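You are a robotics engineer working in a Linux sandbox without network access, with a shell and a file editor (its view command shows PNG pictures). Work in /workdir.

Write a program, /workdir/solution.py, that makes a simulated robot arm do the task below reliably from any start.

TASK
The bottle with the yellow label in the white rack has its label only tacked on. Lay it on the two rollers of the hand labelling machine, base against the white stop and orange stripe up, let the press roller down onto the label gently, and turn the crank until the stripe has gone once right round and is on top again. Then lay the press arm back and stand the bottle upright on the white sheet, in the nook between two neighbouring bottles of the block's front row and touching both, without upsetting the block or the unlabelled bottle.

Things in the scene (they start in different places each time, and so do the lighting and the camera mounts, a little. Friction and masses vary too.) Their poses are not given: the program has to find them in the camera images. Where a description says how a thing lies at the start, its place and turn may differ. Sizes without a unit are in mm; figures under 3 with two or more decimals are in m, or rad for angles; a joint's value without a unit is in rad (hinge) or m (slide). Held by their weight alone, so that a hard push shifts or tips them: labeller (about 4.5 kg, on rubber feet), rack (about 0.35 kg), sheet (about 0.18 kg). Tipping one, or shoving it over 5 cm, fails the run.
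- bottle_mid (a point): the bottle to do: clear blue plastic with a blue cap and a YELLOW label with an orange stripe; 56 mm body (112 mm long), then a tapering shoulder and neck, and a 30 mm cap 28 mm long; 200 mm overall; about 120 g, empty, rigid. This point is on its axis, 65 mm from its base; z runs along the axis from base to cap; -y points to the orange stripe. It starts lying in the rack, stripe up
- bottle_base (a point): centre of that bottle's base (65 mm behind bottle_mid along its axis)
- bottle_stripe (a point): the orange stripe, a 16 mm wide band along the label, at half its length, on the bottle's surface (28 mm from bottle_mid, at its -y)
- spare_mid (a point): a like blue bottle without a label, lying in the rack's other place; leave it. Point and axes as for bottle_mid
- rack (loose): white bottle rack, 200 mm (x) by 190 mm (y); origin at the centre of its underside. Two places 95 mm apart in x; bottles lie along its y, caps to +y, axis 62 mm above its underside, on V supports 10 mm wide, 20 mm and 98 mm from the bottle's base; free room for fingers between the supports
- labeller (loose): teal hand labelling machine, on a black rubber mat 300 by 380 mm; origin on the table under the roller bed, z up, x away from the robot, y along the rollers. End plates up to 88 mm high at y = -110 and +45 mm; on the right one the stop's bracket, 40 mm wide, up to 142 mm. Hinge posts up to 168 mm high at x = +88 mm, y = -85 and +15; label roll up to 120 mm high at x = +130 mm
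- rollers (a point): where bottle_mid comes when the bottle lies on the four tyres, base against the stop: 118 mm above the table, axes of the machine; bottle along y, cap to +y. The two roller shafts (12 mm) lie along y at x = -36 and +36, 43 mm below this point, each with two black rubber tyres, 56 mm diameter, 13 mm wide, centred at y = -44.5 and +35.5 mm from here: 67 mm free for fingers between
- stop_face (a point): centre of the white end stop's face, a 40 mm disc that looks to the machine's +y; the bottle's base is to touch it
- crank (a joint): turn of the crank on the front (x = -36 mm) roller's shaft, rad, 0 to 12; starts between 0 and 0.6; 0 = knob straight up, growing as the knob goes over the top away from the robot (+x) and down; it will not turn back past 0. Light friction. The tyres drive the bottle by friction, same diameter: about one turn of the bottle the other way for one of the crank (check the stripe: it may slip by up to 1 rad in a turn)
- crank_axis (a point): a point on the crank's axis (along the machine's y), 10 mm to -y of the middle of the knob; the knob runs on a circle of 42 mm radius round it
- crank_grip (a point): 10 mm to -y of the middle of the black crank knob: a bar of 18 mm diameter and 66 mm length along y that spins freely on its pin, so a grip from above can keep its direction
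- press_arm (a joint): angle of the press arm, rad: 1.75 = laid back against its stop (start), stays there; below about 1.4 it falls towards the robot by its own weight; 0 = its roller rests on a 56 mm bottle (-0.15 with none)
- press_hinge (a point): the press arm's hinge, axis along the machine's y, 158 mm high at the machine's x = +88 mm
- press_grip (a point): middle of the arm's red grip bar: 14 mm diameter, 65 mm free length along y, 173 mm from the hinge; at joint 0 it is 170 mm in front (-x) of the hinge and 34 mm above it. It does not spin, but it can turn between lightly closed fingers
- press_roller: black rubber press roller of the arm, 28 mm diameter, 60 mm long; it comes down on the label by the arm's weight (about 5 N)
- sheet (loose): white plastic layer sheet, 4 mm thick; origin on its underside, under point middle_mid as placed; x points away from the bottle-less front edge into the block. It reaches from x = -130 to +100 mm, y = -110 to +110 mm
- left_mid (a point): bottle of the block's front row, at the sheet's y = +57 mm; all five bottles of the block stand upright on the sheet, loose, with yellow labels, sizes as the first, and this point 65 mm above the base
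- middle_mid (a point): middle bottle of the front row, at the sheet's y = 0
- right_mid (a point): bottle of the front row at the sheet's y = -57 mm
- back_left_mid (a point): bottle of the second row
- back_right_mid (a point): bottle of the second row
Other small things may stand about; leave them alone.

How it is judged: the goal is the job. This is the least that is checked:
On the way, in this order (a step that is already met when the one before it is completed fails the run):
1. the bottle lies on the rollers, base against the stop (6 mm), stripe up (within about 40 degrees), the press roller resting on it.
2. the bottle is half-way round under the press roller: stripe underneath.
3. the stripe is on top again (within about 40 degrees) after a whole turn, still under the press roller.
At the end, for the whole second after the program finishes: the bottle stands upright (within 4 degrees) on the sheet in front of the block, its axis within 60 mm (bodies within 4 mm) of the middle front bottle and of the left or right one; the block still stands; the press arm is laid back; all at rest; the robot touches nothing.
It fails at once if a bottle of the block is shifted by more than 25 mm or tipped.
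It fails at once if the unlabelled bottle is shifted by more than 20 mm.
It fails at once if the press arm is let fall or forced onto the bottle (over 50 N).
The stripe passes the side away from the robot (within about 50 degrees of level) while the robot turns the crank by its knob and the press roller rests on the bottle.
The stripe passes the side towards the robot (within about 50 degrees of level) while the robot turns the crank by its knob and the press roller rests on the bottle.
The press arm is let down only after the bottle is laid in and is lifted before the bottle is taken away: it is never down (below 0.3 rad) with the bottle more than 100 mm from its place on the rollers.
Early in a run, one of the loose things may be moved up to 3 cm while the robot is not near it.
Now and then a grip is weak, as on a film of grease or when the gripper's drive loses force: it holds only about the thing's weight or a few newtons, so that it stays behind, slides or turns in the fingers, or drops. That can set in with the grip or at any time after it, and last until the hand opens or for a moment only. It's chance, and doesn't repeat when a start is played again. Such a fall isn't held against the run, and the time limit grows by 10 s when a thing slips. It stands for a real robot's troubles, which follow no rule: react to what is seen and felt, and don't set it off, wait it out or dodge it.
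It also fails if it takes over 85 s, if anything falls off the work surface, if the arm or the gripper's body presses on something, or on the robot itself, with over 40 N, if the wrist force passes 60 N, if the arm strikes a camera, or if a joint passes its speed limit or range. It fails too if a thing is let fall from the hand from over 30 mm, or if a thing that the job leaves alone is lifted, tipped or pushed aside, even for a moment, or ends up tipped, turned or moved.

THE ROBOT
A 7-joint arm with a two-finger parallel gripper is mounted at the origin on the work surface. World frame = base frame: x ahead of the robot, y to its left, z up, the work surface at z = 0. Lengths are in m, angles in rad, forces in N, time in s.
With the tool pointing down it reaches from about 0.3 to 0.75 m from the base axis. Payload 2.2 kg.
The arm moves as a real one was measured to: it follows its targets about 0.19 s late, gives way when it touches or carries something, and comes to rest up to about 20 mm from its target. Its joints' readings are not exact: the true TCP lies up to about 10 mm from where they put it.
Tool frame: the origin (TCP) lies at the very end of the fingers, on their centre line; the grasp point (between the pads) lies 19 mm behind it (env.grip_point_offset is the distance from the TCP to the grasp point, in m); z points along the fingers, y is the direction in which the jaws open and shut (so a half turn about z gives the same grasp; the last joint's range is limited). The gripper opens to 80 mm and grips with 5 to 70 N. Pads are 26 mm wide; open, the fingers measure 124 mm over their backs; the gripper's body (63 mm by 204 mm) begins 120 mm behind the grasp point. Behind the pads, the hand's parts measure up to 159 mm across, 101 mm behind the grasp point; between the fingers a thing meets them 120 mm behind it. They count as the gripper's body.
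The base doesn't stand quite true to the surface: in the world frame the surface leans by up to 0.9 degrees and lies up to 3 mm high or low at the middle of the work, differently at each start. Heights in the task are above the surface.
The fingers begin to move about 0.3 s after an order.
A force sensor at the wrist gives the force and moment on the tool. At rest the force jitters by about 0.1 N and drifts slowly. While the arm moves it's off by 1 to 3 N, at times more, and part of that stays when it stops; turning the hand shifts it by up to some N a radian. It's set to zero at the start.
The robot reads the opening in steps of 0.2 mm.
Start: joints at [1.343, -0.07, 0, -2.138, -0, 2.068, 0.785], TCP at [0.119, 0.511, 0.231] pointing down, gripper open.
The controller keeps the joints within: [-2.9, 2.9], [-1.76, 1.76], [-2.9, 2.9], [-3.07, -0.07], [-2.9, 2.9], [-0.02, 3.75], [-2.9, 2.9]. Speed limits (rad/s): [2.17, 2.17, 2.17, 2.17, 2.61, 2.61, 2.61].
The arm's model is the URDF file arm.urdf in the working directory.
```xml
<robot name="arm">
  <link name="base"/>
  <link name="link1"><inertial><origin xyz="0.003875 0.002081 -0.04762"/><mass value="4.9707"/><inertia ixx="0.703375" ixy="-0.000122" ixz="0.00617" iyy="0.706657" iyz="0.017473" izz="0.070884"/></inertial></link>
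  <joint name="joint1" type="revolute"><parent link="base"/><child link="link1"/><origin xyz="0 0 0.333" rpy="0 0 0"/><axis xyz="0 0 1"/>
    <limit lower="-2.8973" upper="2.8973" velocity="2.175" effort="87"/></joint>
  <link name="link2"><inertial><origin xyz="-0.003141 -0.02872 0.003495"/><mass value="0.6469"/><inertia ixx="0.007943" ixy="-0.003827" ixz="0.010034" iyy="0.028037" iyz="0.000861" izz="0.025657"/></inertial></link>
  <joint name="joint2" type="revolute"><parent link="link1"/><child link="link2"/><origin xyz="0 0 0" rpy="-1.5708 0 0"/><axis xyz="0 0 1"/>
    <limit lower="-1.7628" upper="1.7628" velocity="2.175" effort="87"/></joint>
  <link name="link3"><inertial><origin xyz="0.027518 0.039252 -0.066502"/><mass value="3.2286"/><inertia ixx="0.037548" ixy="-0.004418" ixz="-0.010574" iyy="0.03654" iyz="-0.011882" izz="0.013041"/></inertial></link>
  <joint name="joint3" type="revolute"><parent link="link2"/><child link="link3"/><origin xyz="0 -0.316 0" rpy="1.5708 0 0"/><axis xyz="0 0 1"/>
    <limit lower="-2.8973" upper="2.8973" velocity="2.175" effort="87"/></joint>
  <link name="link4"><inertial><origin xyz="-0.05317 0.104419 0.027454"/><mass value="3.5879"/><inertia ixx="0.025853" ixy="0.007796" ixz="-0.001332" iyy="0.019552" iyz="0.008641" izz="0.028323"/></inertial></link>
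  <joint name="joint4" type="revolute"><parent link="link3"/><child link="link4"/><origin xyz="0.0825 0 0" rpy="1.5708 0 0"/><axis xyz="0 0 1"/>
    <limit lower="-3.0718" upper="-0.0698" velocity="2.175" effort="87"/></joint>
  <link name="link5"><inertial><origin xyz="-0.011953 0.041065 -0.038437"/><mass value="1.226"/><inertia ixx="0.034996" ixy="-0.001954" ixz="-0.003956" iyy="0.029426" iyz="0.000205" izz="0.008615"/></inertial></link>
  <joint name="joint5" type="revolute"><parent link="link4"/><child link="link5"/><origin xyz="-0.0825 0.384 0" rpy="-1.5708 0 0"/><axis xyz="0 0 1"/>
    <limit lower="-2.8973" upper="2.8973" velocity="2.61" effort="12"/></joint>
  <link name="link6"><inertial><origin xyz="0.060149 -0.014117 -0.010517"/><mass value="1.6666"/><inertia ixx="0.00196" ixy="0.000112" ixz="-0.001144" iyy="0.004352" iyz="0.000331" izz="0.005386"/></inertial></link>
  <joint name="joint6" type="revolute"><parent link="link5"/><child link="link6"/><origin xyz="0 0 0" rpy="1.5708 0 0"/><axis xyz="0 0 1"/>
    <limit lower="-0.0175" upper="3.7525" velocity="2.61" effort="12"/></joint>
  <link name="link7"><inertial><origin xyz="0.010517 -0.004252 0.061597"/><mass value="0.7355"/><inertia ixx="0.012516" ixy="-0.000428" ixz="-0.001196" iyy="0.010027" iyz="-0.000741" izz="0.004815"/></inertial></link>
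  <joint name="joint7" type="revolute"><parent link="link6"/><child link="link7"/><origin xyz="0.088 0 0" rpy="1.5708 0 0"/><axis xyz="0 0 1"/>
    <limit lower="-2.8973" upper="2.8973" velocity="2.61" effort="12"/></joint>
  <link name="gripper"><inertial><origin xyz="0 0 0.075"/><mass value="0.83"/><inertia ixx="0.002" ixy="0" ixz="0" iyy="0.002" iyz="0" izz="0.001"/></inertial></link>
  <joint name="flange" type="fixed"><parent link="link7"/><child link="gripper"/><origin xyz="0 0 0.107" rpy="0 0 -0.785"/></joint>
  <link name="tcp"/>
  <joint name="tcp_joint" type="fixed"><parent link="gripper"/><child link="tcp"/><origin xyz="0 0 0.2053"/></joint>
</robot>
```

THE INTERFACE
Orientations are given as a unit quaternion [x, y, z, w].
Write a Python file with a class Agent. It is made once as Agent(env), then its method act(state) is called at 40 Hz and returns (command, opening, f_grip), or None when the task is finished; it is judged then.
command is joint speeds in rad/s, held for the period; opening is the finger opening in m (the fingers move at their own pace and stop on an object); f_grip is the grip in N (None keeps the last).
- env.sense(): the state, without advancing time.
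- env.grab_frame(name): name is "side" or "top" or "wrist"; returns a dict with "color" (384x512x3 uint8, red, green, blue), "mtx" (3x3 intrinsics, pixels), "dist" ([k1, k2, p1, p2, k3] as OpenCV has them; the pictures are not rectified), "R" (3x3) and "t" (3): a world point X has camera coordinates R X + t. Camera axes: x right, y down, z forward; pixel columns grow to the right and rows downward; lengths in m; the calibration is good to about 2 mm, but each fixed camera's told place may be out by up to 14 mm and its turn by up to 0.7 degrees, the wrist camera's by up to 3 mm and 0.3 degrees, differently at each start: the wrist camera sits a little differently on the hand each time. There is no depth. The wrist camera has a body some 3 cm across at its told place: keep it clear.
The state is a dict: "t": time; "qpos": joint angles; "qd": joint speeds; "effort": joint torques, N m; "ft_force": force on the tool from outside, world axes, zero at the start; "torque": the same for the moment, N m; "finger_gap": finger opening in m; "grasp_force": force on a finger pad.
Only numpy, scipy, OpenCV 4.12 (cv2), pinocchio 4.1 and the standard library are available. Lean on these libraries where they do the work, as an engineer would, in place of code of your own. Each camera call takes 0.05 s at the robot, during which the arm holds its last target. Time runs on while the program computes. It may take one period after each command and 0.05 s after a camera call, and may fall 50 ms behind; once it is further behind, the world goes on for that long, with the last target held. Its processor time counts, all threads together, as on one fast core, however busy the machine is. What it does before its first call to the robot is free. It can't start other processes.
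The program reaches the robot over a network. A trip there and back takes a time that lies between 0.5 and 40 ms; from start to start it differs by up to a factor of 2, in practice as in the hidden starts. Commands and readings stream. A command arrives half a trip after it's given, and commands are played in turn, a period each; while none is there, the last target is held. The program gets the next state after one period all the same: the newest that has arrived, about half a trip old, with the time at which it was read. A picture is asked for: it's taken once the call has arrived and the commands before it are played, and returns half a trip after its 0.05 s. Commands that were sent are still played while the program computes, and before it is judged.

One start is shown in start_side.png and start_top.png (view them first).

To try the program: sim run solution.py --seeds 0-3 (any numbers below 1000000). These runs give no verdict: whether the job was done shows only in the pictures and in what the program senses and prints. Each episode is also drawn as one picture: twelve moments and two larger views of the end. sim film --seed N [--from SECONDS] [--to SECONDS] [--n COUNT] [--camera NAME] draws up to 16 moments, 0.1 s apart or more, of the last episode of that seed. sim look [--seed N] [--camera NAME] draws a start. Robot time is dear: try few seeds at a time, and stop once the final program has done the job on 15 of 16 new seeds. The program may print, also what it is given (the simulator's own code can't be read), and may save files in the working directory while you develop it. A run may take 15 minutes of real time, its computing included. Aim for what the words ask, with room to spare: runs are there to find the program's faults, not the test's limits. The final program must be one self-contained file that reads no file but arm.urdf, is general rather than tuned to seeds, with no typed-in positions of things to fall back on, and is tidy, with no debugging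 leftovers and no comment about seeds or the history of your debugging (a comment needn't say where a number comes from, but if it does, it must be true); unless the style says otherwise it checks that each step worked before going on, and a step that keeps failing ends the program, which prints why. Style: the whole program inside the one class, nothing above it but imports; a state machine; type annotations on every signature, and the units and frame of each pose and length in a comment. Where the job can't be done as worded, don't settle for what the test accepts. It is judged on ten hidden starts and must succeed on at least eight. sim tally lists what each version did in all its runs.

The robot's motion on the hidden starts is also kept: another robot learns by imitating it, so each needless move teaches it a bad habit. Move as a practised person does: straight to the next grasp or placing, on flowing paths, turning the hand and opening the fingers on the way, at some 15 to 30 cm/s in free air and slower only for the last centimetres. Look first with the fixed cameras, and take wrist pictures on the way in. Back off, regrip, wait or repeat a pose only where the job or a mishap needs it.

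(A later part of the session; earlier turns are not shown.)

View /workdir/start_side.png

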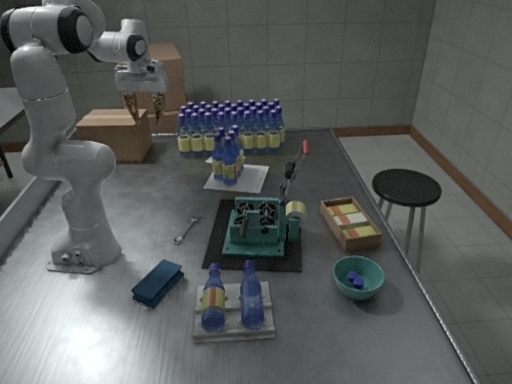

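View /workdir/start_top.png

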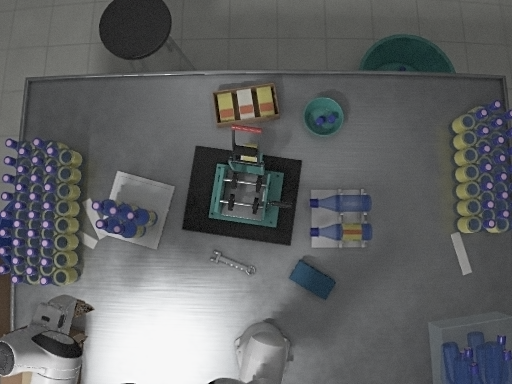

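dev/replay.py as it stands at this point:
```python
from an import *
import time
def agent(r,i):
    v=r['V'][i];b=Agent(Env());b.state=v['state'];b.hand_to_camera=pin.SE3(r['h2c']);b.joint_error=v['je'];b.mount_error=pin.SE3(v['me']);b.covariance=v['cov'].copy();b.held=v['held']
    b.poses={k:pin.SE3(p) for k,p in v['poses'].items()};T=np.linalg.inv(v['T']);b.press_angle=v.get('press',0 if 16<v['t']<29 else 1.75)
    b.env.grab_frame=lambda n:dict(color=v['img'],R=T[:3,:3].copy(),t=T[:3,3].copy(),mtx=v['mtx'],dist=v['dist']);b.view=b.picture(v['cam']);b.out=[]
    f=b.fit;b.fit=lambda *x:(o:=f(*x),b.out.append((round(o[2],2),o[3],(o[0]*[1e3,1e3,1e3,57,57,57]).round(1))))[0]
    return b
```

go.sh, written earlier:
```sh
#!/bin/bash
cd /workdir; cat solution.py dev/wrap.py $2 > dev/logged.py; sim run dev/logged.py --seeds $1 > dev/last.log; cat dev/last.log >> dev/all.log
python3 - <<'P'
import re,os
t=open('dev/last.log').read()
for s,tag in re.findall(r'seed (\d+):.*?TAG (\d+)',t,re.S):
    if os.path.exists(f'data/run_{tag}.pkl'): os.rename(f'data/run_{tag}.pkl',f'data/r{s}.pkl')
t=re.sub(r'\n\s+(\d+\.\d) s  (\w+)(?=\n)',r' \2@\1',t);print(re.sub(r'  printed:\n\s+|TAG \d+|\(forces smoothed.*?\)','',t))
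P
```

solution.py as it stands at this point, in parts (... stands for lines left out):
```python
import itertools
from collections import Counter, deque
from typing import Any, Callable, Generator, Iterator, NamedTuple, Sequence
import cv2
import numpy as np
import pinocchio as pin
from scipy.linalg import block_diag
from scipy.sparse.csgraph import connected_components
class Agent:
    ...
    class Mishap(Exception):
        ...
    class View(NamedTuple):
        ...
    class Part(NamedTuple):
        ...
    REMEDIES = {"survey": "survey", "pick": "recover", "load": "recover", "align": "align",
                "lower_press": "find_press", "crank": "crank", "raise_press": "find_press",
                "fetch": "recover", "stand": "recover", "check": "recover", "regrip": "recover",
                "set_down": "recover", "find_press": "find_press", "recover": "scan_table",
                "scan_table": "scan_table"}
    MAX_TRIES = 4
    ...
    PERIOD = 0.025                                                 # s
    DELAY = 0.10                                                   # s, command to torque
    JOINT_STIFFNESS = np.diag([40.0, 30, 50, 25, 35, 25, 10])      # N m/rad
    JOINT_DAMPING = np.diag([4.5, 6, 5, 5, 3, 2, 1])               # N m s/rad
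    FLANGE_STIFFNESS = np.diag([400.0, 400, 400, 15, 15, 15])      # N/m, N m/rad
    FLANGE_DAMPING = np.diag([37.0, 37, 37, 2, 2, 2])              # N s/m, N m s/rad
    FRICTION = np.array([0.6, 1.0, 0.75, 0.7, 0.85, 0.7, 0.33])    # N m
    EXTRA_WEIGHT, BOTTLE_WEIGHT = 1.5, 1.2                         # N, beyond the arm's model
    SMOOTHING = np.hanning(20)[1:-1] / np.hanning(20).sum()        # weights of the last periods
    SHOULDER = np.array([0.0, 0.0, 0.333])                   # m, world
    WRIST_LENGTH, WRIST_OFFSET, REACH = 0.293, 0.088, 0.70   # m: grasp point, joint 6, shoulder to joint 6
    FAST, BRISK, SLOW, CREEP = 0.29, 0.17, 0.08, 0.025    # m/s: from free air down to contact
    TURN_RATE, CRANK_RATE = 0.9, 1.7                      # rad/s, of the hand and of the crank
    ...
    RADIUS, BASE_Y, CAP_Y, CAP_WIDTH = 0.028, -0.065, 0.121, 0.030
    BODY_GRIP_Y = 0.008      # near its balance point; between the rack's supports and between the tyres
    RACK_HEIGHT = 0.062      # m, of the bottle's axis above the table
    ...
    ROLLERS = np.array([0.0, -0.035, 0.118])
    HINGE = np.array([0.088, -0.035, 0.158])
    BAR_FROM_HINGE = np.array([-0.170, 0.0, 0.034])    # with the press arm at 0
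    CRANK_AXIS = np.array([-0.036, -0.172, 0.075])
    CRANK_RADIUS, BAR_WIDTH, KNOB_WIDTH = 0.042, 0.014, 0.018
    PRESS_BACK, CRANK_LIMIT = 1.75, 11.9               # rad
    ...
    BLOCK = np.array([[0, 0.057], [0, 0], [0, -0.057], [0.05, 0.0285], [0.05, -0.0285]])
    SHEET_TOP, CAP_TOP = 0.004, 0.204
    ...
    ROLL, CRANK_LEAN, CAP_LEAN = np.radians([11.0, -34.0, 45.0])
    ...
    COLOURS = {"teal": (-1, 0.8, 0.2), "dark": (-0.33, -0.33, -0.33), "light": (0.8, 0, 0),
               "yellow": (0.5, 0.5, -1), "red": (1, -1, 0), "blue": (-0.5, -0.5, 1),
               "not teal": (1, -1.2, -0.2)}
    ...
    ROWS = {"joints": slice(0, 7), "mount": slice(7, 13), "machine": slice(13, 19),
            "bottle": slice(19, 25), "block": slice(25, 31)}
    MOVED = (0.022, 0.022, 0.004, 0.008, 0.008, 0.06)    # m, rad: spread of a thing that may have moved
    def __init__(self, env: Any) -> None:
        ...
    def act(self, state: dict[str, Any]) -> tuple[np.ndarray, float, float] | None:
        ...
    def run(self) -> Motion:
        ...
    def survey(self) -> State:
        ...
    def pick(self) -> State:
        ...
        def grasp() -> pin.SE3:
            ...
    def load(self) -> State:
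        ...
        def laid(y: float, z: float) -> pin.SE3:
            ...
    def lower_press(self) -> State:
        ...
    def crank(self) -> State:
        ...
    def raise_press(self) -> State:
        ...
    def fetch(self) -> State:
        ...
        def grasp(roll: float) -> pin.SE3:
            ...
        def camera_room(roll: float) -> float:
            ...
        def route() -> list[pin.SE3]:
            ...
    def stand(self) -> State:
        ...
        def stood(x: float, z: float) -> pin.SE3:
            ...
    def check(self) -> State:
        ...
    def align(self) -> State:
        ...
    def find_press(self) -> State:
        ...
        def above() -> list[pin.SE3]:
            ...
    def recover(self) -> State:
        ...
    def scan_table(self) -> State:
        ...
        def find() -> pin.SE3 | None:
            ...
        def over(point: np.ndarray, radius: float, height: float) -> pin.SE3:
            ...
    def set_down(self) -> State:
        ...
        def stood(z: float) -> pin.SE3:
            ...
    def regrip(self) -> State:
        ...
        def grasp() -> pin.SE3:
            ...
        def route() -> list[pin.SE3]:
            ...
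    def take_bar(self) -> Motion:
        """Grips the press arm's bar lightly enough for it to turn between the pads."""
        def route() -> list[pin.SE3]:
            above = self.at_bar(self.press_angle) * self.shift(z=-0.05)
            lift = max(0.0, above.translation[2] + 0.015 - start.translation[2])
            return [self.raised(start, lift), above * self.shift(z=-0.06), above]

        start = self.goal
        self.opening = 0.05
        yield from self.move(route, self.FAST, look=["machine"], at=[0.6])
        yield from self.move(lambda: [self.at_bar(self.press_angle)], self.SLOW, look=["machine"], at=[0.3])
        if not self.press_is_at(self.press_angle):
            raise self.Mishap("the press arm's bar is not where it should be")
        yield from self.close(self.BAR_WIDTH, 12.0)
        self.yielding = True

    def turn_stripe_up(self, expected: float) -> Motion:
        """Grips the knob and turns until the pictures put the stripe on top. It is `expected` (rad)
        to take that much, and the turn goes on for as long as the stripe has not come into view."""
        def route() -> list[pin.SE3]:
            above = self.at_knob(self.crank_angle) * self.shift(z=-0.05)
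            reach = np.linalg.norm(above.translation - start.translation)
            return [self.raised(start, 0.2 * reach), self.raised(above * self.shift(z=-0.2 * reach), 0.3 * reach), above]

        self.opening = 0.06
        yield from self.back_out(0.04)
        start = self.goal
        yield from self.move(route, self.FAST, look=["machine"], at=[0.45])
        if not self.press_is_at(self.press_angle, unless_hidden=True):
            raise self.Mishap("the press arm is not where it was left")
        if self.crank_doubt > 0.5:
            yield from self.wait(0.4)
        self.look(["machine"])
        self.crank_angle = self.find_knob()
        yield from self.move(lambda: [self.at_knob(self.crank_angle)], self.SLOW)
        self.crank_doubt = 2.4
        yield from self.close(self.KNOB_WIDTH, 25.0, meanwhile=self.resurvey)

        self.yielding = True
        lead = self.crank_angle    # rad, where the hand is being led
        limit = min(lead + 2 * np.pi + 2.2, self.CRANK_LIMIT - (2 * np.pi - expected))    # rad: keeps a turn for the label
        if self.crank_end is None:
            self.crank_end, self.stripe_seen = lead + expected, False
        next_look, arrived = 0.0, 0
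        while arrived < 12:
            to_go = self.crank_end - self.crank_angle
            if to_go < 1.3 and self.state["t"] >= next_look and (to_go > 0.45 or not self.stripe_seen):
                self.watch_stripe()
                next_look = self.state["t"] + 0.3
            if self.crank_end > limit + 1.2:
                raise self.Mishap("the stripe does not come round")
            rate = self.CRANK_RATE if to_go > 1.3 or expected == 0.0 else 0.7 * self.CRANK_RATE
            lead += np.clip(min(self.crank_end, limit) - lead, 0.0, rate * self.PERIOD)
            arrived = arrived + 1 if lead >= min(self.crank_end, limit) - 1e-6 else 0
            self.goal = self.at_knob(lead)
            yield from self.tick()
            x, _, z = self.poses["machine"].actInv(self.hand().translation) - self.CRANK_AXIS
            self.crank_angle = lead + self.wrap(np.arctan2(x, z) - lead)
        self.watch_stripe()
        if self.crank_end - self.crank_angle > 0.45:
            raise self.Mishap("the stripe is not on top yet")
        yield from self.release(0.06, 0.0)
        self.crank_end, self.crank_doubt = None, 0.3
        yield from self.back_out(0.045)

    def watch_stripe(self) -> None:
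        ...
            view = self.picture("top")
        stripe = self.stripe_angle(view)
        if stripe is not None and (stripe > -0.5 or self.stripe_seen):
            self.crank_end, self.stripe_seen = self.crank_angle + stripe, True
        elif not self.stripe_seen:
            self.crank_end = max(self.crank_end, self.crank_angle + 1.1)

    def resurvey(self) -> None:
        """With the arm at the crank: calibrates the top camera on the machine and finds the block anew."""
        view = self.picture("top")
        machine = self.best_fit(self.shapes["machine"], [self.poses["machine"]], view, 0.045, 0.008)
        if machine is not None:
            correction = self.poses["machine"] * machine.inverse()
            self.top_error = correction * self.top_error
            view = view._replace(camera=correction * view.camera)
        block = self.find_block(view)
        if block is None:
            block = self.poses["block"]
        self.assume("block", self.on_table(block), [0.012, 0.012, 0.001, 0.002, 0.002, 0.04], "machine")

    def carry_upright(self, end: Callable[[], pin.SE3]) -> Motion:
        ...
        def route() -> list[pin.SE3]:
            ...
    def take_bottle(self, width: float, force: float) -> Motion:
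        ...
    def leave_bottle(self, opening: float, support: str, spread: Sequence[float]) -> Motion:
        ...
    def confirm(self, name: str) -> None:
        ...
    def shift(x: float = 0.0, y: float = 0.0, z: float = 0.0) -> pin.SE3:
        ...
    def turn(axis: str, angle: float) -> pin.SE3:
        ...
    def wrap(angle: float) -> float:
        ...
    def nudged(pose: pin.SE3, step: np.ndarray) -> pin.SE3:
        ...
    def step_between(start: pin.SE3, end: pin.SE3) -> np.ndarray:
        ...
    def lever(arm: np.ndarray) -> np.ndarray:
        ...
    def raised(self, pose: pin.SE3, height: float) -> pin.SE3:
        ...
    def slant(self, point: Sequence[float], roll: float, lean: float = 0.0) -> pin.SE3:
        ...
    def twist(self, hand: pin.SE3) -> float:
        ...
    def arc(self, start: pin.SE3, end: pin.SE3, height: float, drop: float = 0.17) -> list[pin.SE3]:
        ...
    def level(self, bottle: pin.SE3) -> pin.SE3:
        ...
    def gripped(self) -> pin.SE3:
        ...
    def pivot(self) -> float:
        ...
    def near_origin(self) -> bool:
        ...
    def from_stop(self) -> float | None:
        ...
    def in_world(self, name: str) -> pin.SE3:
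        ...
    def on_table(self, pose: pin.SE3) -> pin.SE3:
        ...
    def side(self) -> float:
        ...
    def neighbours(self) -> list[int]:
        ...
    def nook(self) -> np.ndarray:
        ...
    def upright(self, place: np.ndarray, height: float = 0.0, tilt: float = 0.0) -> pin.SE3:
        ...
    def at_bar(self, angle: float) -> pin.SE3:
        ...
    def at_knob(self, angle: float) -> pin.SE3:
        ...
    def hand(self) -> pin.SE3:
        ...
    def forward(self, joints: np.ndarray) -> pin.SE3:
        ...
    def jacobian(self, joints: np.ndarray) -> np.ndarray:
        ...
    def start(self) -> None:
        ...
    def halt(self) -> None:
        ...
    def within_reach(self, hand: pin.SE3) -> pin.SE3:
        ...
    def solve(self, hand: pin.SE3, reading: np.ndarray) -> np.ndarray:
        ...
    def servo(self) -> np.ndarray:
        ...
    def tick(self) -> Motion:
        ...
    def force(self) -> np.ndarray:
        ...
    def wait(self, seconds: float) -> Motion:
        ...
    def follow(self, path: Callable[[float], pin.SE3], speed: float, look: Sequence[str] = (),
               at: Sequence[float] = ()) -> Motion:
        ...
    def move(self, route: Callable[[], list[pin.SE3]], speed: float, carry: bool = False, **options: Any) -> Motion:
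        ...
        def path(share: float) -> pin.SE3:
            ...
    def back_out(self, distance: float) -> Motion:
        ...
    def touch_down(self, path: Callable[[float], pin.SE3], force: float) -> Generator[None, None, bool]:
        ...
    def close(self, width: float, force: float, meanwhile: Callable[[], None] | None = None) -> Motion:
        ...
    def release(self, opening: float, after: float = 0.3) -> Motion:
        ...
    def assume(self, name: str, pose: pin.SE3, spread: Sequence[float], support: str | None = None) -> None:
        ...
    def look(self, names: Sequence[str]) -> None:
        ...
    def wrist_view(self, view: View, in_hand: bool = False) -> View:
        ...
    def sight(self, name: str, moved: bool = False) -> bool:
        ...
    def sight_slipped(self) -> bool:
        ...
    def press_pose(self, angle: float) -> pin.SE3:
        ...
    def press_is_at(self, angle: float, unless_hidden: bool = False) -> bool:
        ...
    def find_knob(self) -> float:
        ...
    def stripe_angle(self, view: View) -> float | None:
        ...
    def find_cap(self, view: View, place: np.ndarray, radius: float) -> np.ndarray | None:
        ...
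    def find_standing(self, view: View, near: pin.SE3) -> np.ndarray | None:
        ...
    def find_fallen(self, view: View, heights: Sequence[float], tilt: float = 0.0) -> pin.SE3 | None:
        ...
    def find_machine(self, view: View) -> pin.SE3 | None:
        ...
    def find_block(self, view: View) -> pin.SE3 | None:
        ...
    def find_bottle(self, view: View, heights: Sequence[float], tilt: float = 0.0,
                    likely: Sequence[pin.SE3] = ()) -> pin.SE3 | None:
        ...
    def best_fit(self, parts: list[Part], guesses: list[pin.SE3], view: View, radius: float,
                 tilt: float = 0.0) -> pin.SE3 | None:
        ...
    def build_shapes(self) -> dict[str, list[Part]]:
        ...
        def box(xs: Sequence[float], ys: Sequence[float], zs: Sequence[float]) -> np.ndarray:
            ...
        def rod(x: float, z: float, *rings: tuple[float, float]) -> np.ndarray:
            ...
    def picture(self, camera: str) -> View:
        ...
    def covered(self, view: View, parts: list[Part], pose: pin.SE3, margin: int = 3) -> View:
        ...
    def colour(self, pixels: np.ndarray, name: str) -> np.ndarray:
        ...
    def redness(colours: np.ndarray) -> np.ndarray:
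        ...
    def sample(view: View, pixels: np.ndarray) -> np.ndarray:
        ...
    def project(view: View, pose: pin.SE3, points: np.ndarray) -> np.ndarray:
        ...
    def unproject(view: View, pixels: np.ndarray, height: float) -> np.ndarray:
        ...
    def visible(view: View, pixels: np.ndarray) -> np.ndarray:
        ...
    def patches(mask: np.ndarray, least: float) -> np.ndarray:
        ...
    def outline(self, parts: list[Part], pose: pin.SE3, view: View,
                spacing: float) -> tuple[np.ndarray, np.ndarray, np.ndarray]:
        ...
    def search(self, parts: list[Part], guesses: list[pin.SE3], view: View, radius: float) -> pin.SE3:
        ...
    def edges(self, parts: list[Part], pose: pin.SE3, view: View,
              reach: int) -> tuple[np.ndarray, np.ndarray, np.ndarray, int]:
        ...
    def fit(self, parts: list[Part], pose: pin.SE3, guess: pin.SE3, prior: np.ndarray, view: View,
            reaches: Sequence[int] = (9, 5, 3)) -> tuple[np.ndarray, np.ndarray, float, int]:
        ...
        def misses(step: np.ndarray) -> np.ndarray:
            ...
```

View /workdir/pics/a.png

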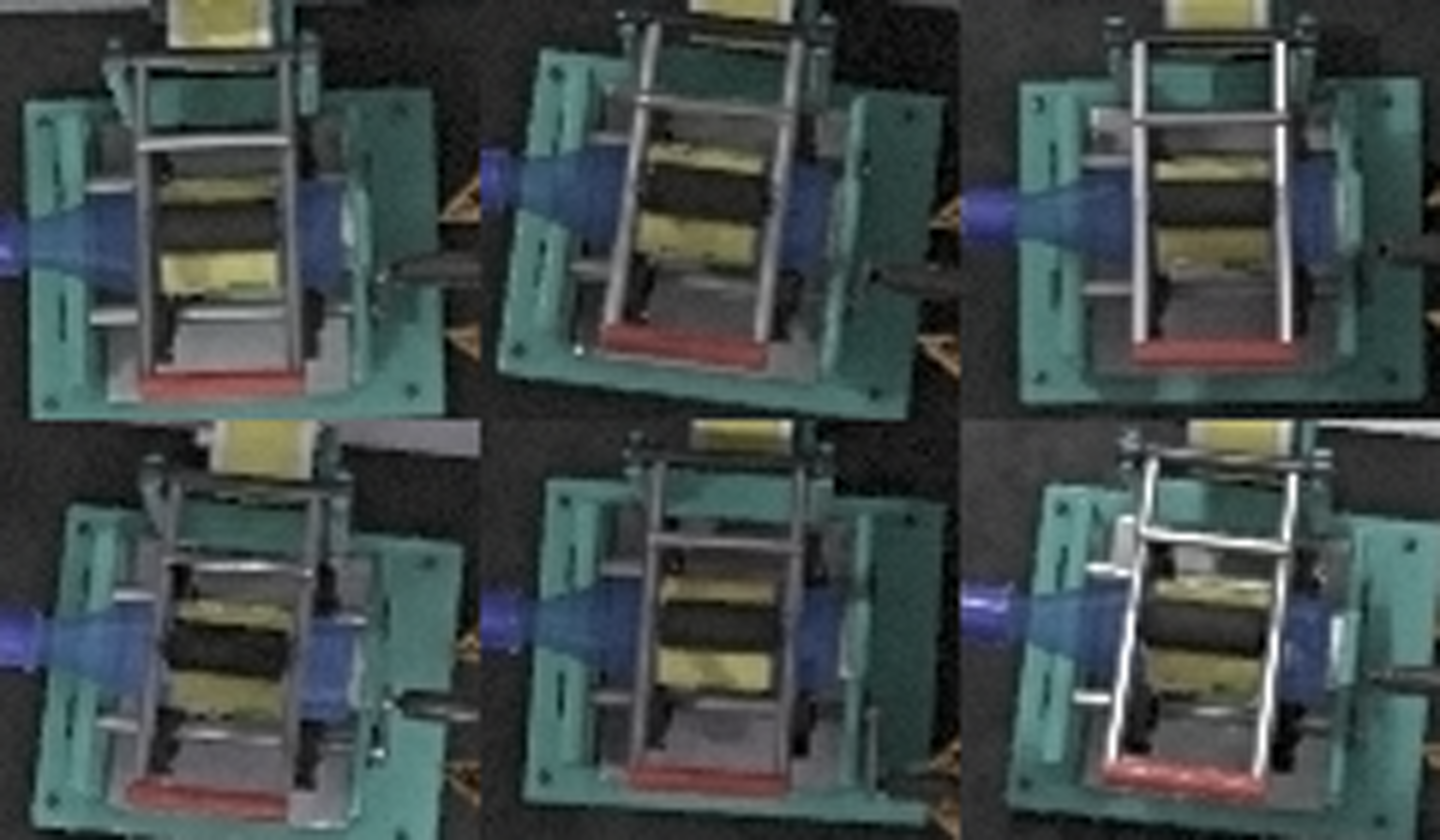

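```bash
cd /workdir && python3 - <<'P'
s=open('solution.py').read()
def rep(a,b,n=1):
    global s
    assert s.count(a)==n,(a,s.count(a));s=s.replace(a,b)
def between(a,b,new):
    global s
    i=s.index(a);j=s.index(b,i);s=s[:i]+new+s[j:]
between('    def turn_stripe_up(self','    def resurvey(self','''    def take_knob(self) -> Motion:
        """Grips the crank's knob, having found it on the way in."""
        def route() -> list[pin.SE3]:
            """World frame."""
            above = self.at_knob(self.crank_angle) * self.shift(z=-0.05)
            reach = np.linalg.norm(above.translation - start.translation)
            return [self.raised(start, 0.2 * reach), self.raised(above * self.shift(z=-0.2 * reach), 0.3 * reach), above]

        self.opening = 0.06
        yield from self.back_out(0.04)
        start = self.goal
        yield from self.move(route, self.FAST, look=["machine"], at=[0.45])
        if not self.press_is_at(self.press_angle, unless_hidden=True):
            raise self.Mishap("the press arm is not where it was left")
        if self.crank_doubt > 0.5:
            yield from self.wait(0.4)
        self.look(["machine"])
        self.crank_angle = self.find_knob()
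        yield from self.move(lambda: [self.at_knob(self.crank_angle)], self.SLOW)
        self.crank_doubt = 2.4    # should it slip
        yield from self.close(self.KNOB_WIDTH, 25.0, meanwhile=self.resurvey)
        self.yielding = True

    def turn_stripe_up(self, expected: float) -> Motion:
        """Turns the crank until the pictures put the stripe on top. It is `expected` (rad) to take
        that much, and the turn goes on for as long as the stripe has not come into view."""
        yield from self.take_knob()
        lead = self.crank_angle    # rad, where the hand is being led
        limit = min(lead + 2 * np.pi + 2.2, self.CRANK_LIMIT - (2 * np.pi - expected))    # rad: keeps a turn for the label
        if self.crank_end is None:
            self.crank_end, self.stripe_seen = lead + expected, False
        next_look, still = 0.0, 0
        while still < 12:
            to_go = self.crank_end - self.crank_angle    # rad
            if to_go < 1.3 and self.state["t"] >= next_look and (to_go > 0.45 or not self.stripe_seen):
                self.watch_stripe()
                next_look = self.state["t"] + 0.25
            most = self.PERIOD * self.CRANK_RATE * (1.0 if to_go > 1.3 else 0.7)    # rad
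            step = np.clip(min(self.crank_end, limit) - lead, -most * (to_go < -0.2), most)
            lead, still = lead + step, (still + 1 if abs(step) < 1e-6 else 0)
            self.goal = self.at_knob(lead)
            yield from self.tick()
            x, _, z = self.poses["machine"].actInv(self.hand().translation) - self.CRANK_AXIS
            self.crank_angle = lead + self.wrap(np.arctan2(x, z) - lead)
        self.watch_stripe()
        if abs(self.crank_end - self.crank_angle) > 0.45:
            raise self.Mishap("the stripe is not on top")
        yield from self.release(0.06, 0.0)
        self.crank_end, self.crank_doubt = None, 0.3
        yield from self.back_out(0.045)

    def watch_stripe(self) -> None:
        """Corrects the end of the turn. The wrist camera sees the label only while the knob is high."""
        if np.cos(self.crank_angle) > 0.55:
            view = self.wrist_view(self.picture("wrist"))
        else:
            view = self.picture("top")
        stripe = self.stripe_angle(view)
        if stripe is not None and (stripe > -0.4 or self.stripe_seen or self.press_angle == 0.0):
            self.crank_end, self.stripe_seen = self.crank_angle + stripe, True
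        elif not self.stripe_seen:
            self.crank_end = max(self.crank_end, self.crank_angle + 1.1)

''')
rep('''        """Grips the press arm's bar lightly enough for it to turn between the pads."""
        def route() -> list[pin.SE3]:
''','''        """Grips the press arm's bar lightly enough for it to turn between the pads."""
        def route() -> list[pin.SE3]:
            """World frame."""
''')
open('solution.py','w').write(s)
P
cat > dev/inj3.py <<'P'

_B2=Agent
class Agent(_B2):
    # dev only: pre-turns the crank, then loosens the knob on its way down and the bar on its way up
    pre=True;k=0;b=0;t0=None
    def pick(s):
        if s.pre:
            s.pre=False;st=s.goal;w=s.watch_stripe;s.watch_stripe=lambda:None
            yield from s.move(lambda:s.arc(st,s.at_knob(.3)*s.shift(z=-.14),.4,.05),s.FAST,look=['machine'],at=[.8,1.])
            s.crank_end,s.stripe_seen=3.2,True
            yield from s.turn_stripe_up(0.);s.watch_stripe=w
            yield from s.back_out(.08)
        return (yield from super().pick())
    def fetch(s):
        yield;return 'done'
    def act(s,st):
        r=super().act(st)
        if r is None: return r
        if s.press_angle==0 and not s.labelled and s.least_gap and s.k==0 and s.crank_angle>6.7: s.k=1;s.t0=st['t']
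        if s.k==1:
            if st['t']<s.t0+1.0: return r[0],.021,5.
            s.k=2
        if s.labelled and s.least_gap and s.b==0: s.b=1;s.t0=st['t']
        if s.b==1:
            if st['t']<s.t0+.5: return r[0],.02,5.
            s.b=2
        return r
P
dev/go.sh 8 dev/inj3.py; cd dev;  python3 -c "
from replay import *
r=R(8);idx=[]
for i,v in enumerate(r['V']):
  if v['press']==0 or v['t']>35:
    idx.append(i);b=agent(r,i);w=b.wrist_view(b.view) if v['cam']=='wrist' else b.view._replace(camera=pin.SE3(v['T']));print(i,round(v['t'],1),v['cam'],round(v['crank'],2),b.stripe_angle(w))
pics(r,idx[:20],'a',over=False);curves(r,'b',14,70)"
```

```text
seed 8: ran (44.78 s, 0.16 s of it while the program computed)
  peaks : {'wrist_N': 14.58, 'joint_speed': 0.64}
  printed: survey@0.0
     pick@0.2 load@12.6 lower_press@17.0 crank@23.2
     30.3 s  crank: it slipped from the fingers crank@30.3 raise_press@37.4 fetch@43.3 done@43.4
seed 8 drawn, picture: /workdir/pics/film_36_8.png
1 run

17 23.8 wrist 3.08 None
18 24.4 wrist 3.08 None
19 25.7 top 2.93 None
20 29.5 top 7.92 None
21 29.7 top 8.29 None
22 30.0 top 8.52 None
23 30.2 top 8.61 None
24 30.6 wrist 8.61 None
25 31.2 wrist 8.61 None
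26 32.2 top 7.11 None
27 33.9 top 8.41 None
28 34.1 top 8.79 None
29 34.4 top 9.07 None
30 34.6 top 9.31 None
31 34.9 top 9.55 None
32 35.1 top 9.79 None
33 35.4 top 10.02 -0.5585053606381856
34 36.6 top 9.57 None
35 38.2 wrist 9.57 None
36 38.7 wrist 9.57 None
37 43.3 wrist 9.57 -0.17453292519943295
```

View /workdir/pics/b.png

```bash
cd /workdir/dev;  python3 -c "
from replay import *
r=R(8);ims=[]
for i in (19,20,21,22,23,26,27,28,29,30,31,32,33,34):
  v=r['V'][i];c=a.project(a.View(0,pin.SE3(v['T']),v['mtx'],v['dist'],0),pin.SE3(v['poses']['machine']),a.ROLLERS[None])[0].astype(int);im=cv2.resize(v['img'][c[1]-24:c[1]+24,c[0]-32:c[0]+32],None,fx=8,fy=8,interpolation=cv2.INTER_CUBIC);cv2.putText(im,'%d %.2f'%(i,v['crank']),(4,20),0,.7,(255,255,0),2);ims.append(im)
ims+=[r['V'][25]['img'],r['V'][37]['img']]
save('a',grid(ims,4))"
```

View /workdir/pics/a.png

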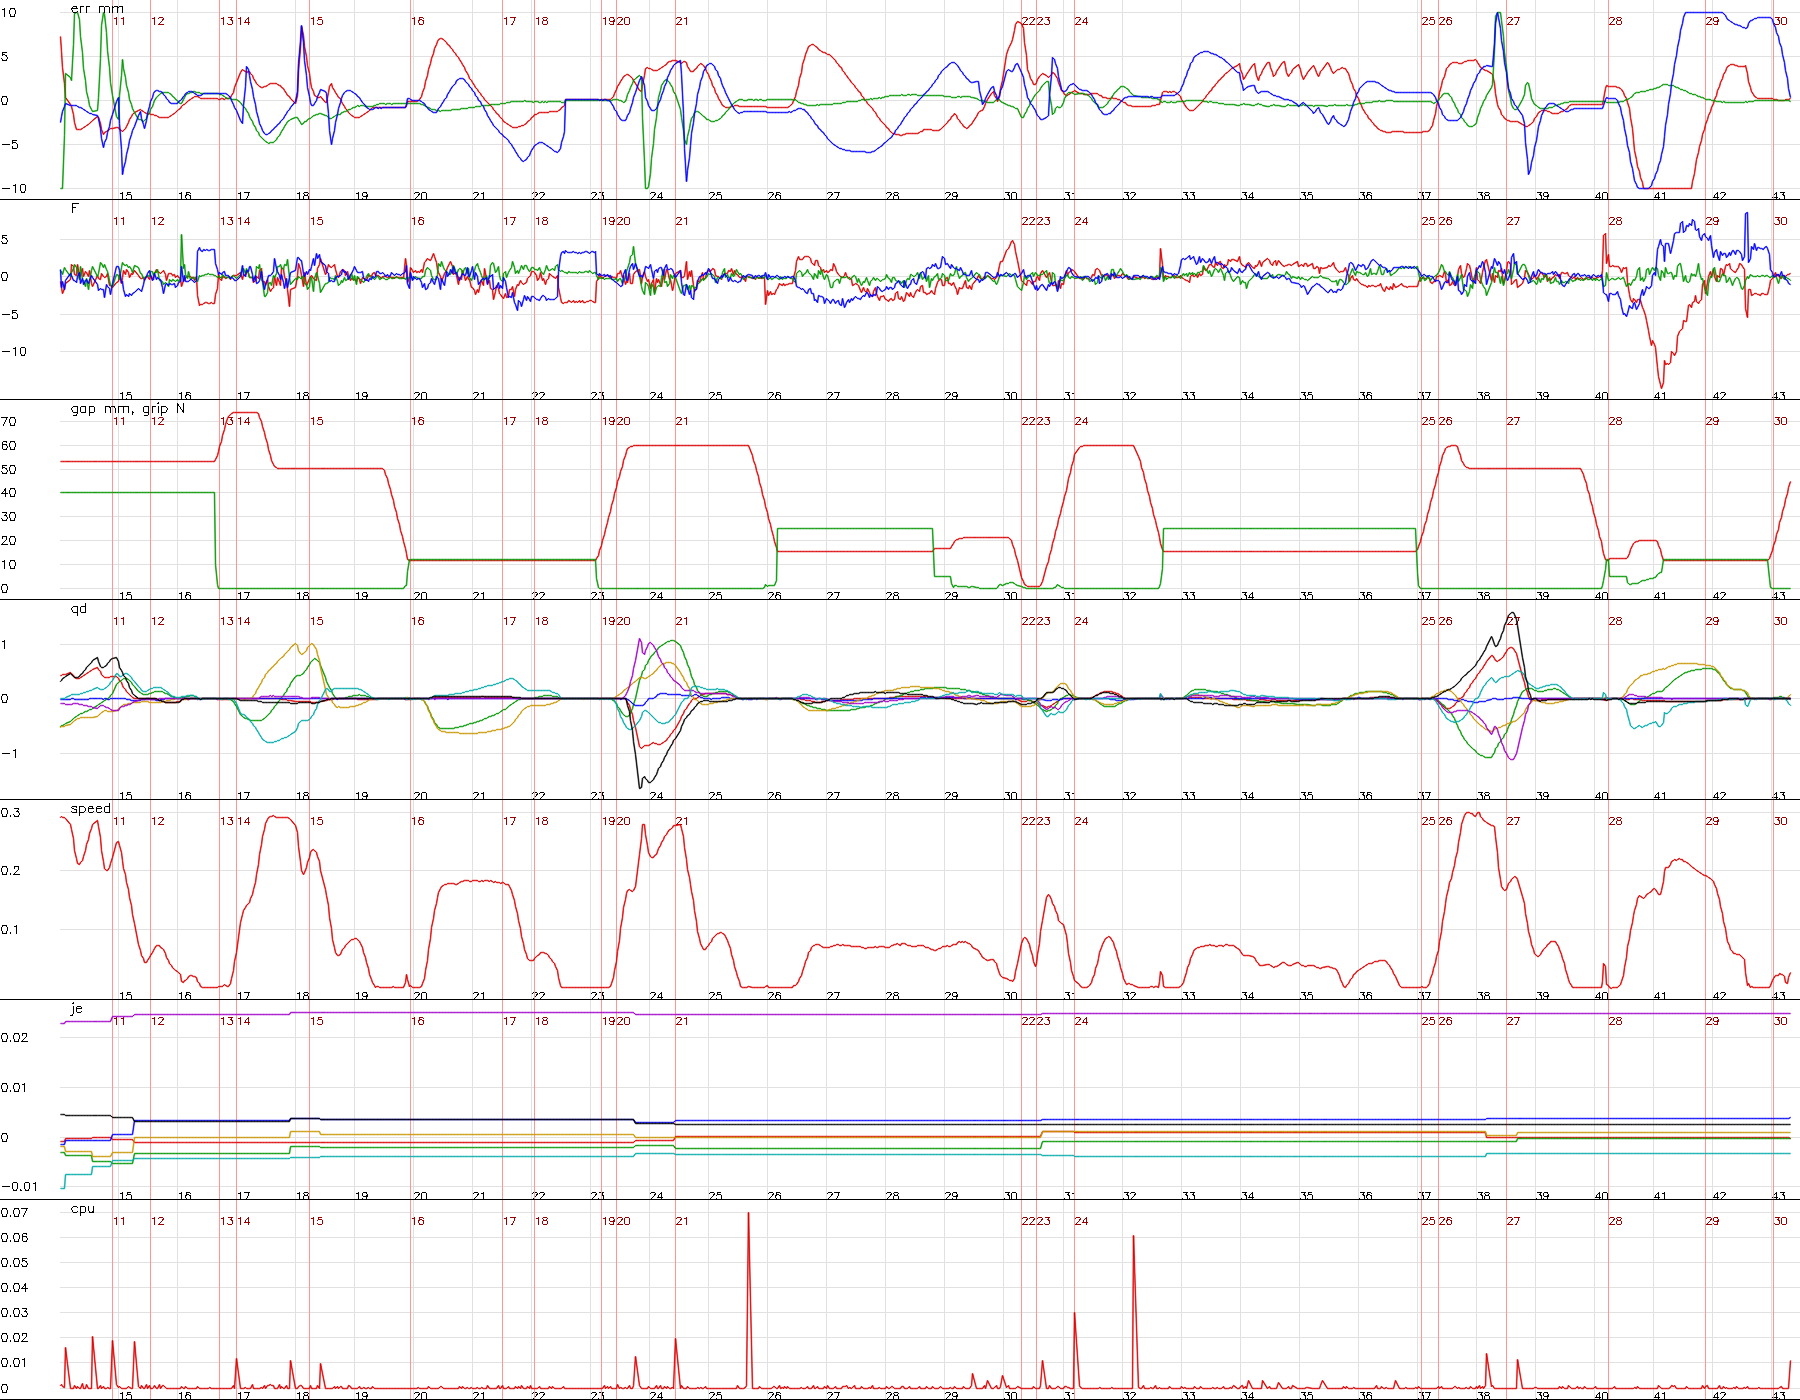

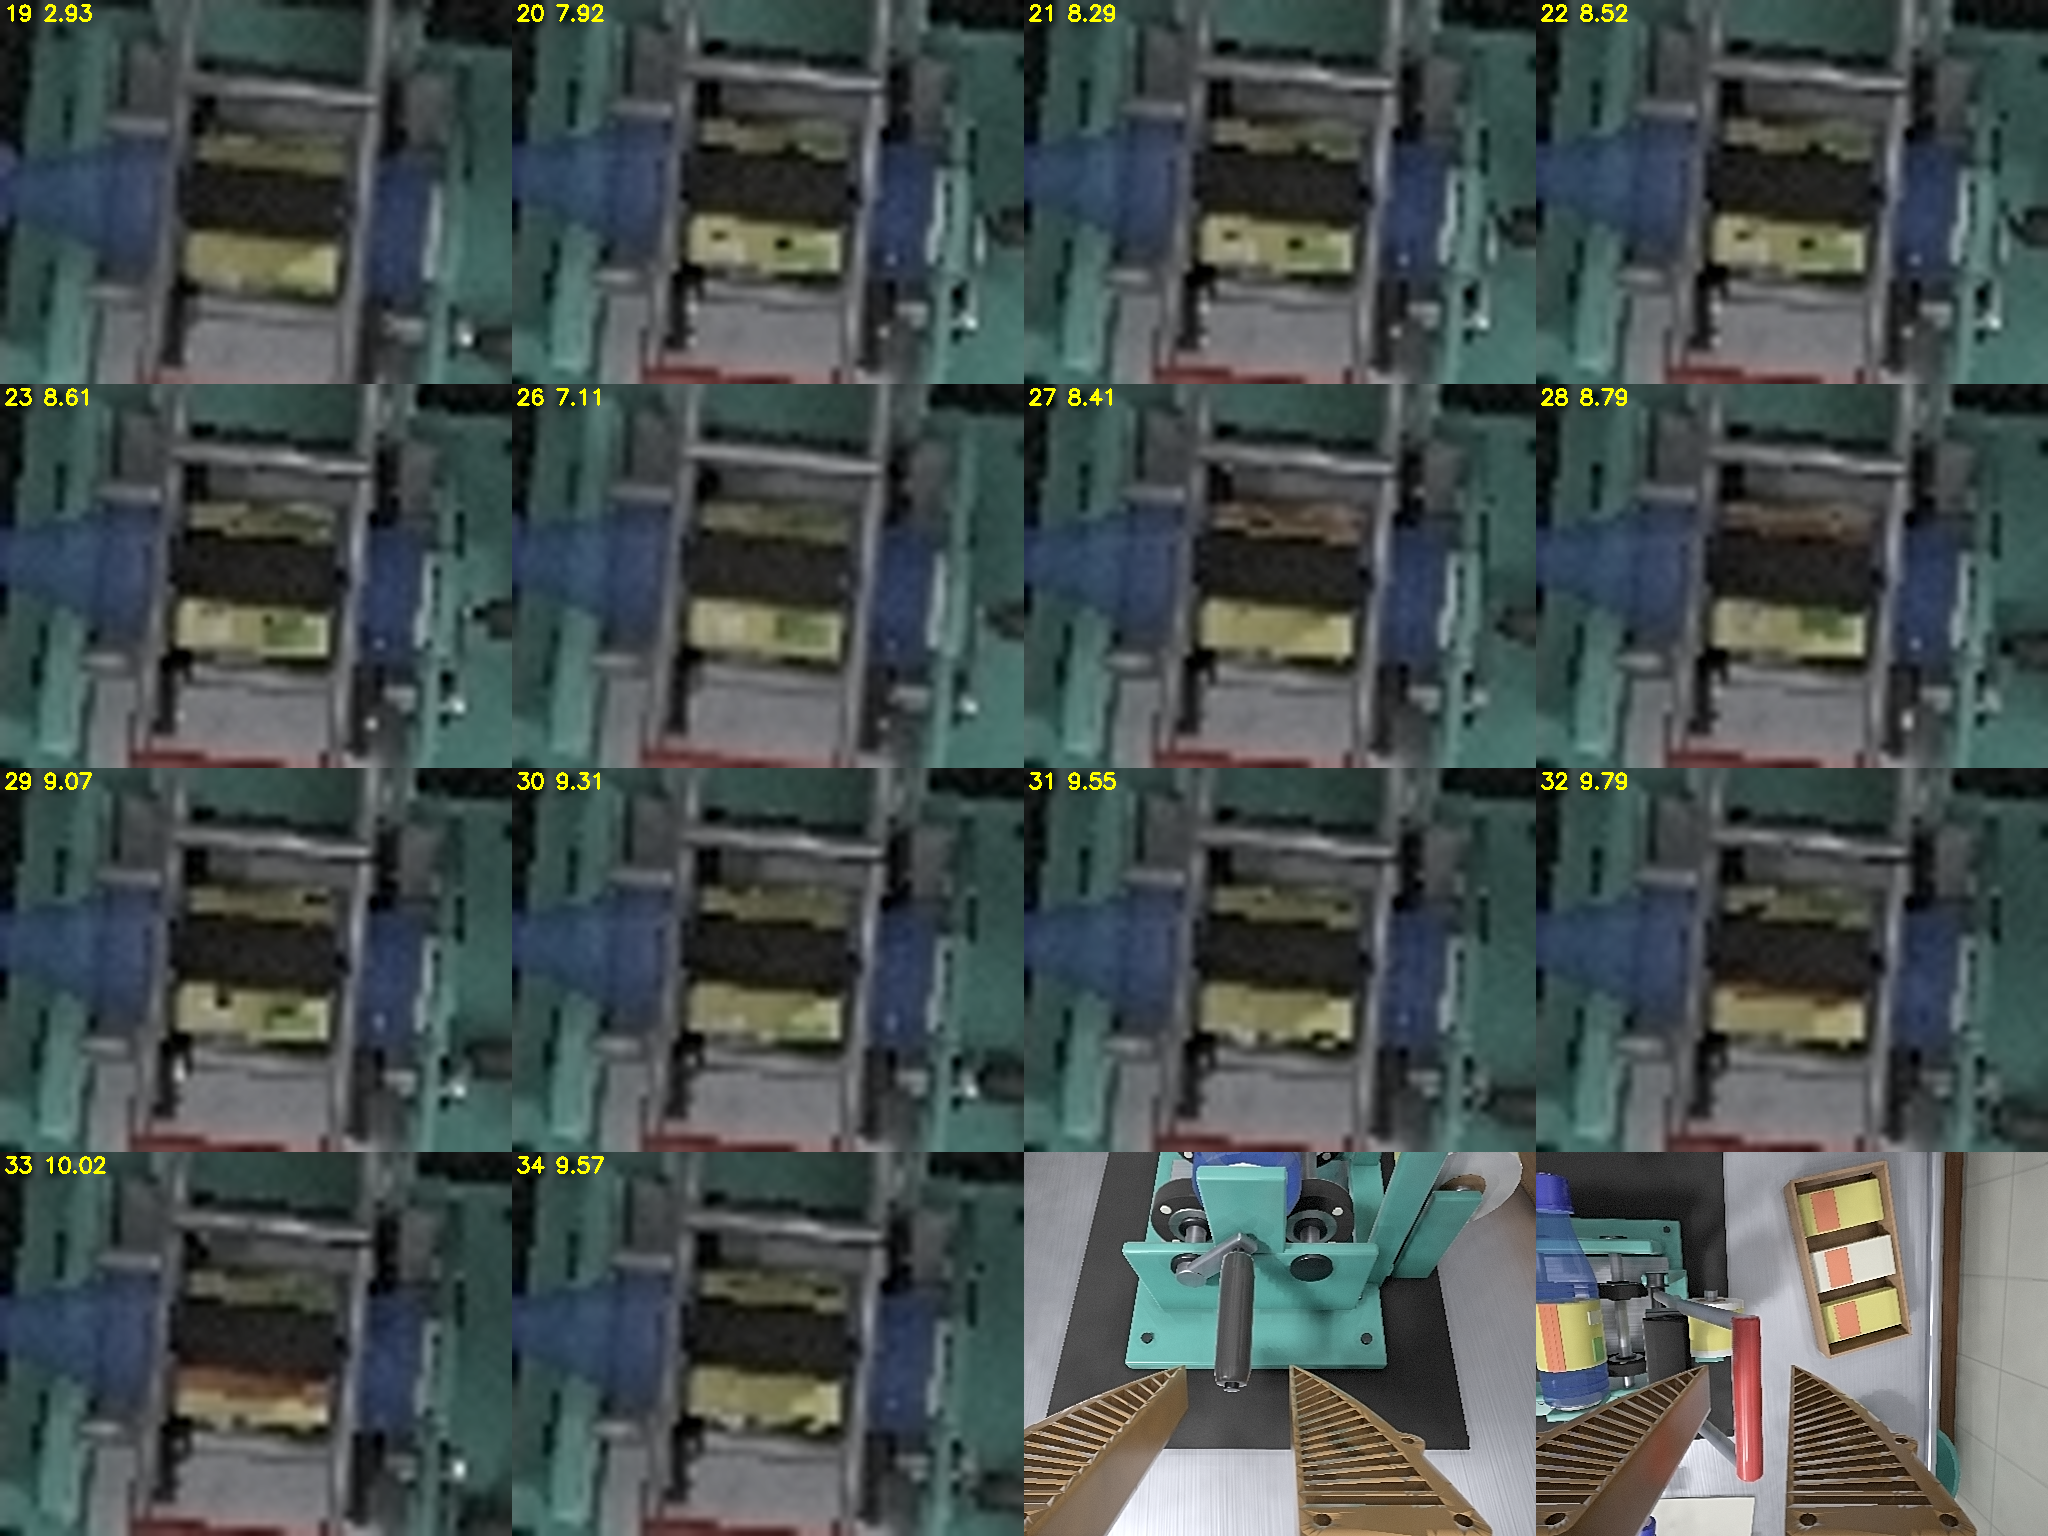

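```bash
cd /workdir/dev;  python3 -c "
from replay import *
for s in (1,2,3,4,5,7,8):
  r=R(s);o=[]
  for i,v in enumerate(r['V']):
    if v['press']==0 and (v['cam']=='top' or v['crank']>3):
      b=agent(r,i);w=b.wrist_view(b.view) if v['cam']=='wrist' else b.view._replace(camera=pin.SE3(v['T']));red=b.redness;x=[]
      for d in (0,.025,.04,.06):
        b.redness=lambda c:red(c)+d;y=b.stripe_angle(w);x.append('-' if y is None else '%.2f'%y)
      if x!=['-']*4: print(s,i,v['cam'],round(v['crank'],2),x)
"
```

```text
1 18 wrist 5.89 ['0.77', '0.77', '0.77', '0.77']
2 37 wrist 5.83 ['0.59', '0.66', '0.66', '0.70']
3 22 wrist 5.84 ['0.80', '0.80', '0.80', '0.80']
3 25 wrist 6.52 ['-', '-', '-', '-0.59']
4 16 wrist 5.58 ['-', '-', '-', '1.08']
4 17 wrist 6.05 ['0.80', '0.80', '0.80', '0.80']
4 18 wrist 6.4 ['0.45', '0.45', '0.45', '0.52']
5 16 top 5.09 ['-', '-', '-', '1.12']
5 17 wrist 5.55 ['0.94', '0.94', '0.87', '0.80']
5 18 wrist 5.99 ['0.52', '0.52', '0.52', '0.59']
7 33 wrist 6.14 ['0.84', '0.84', '0.84', '0.80']
7 34 wrist 6.5 ['0.45', '0.45', '0.45', '0.52']
8 27 top 8.41 ['-', '1.12', '1.01', '0.98']
8 28 top 8.79 ['-', '0.84', '0.98', '0.98']
8 32 top 9.79 ['-', '-', '-', '-0.70']
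8 33 top 10.02 ['-0.56', '-0.66', '-0.77', '-0.87']
```

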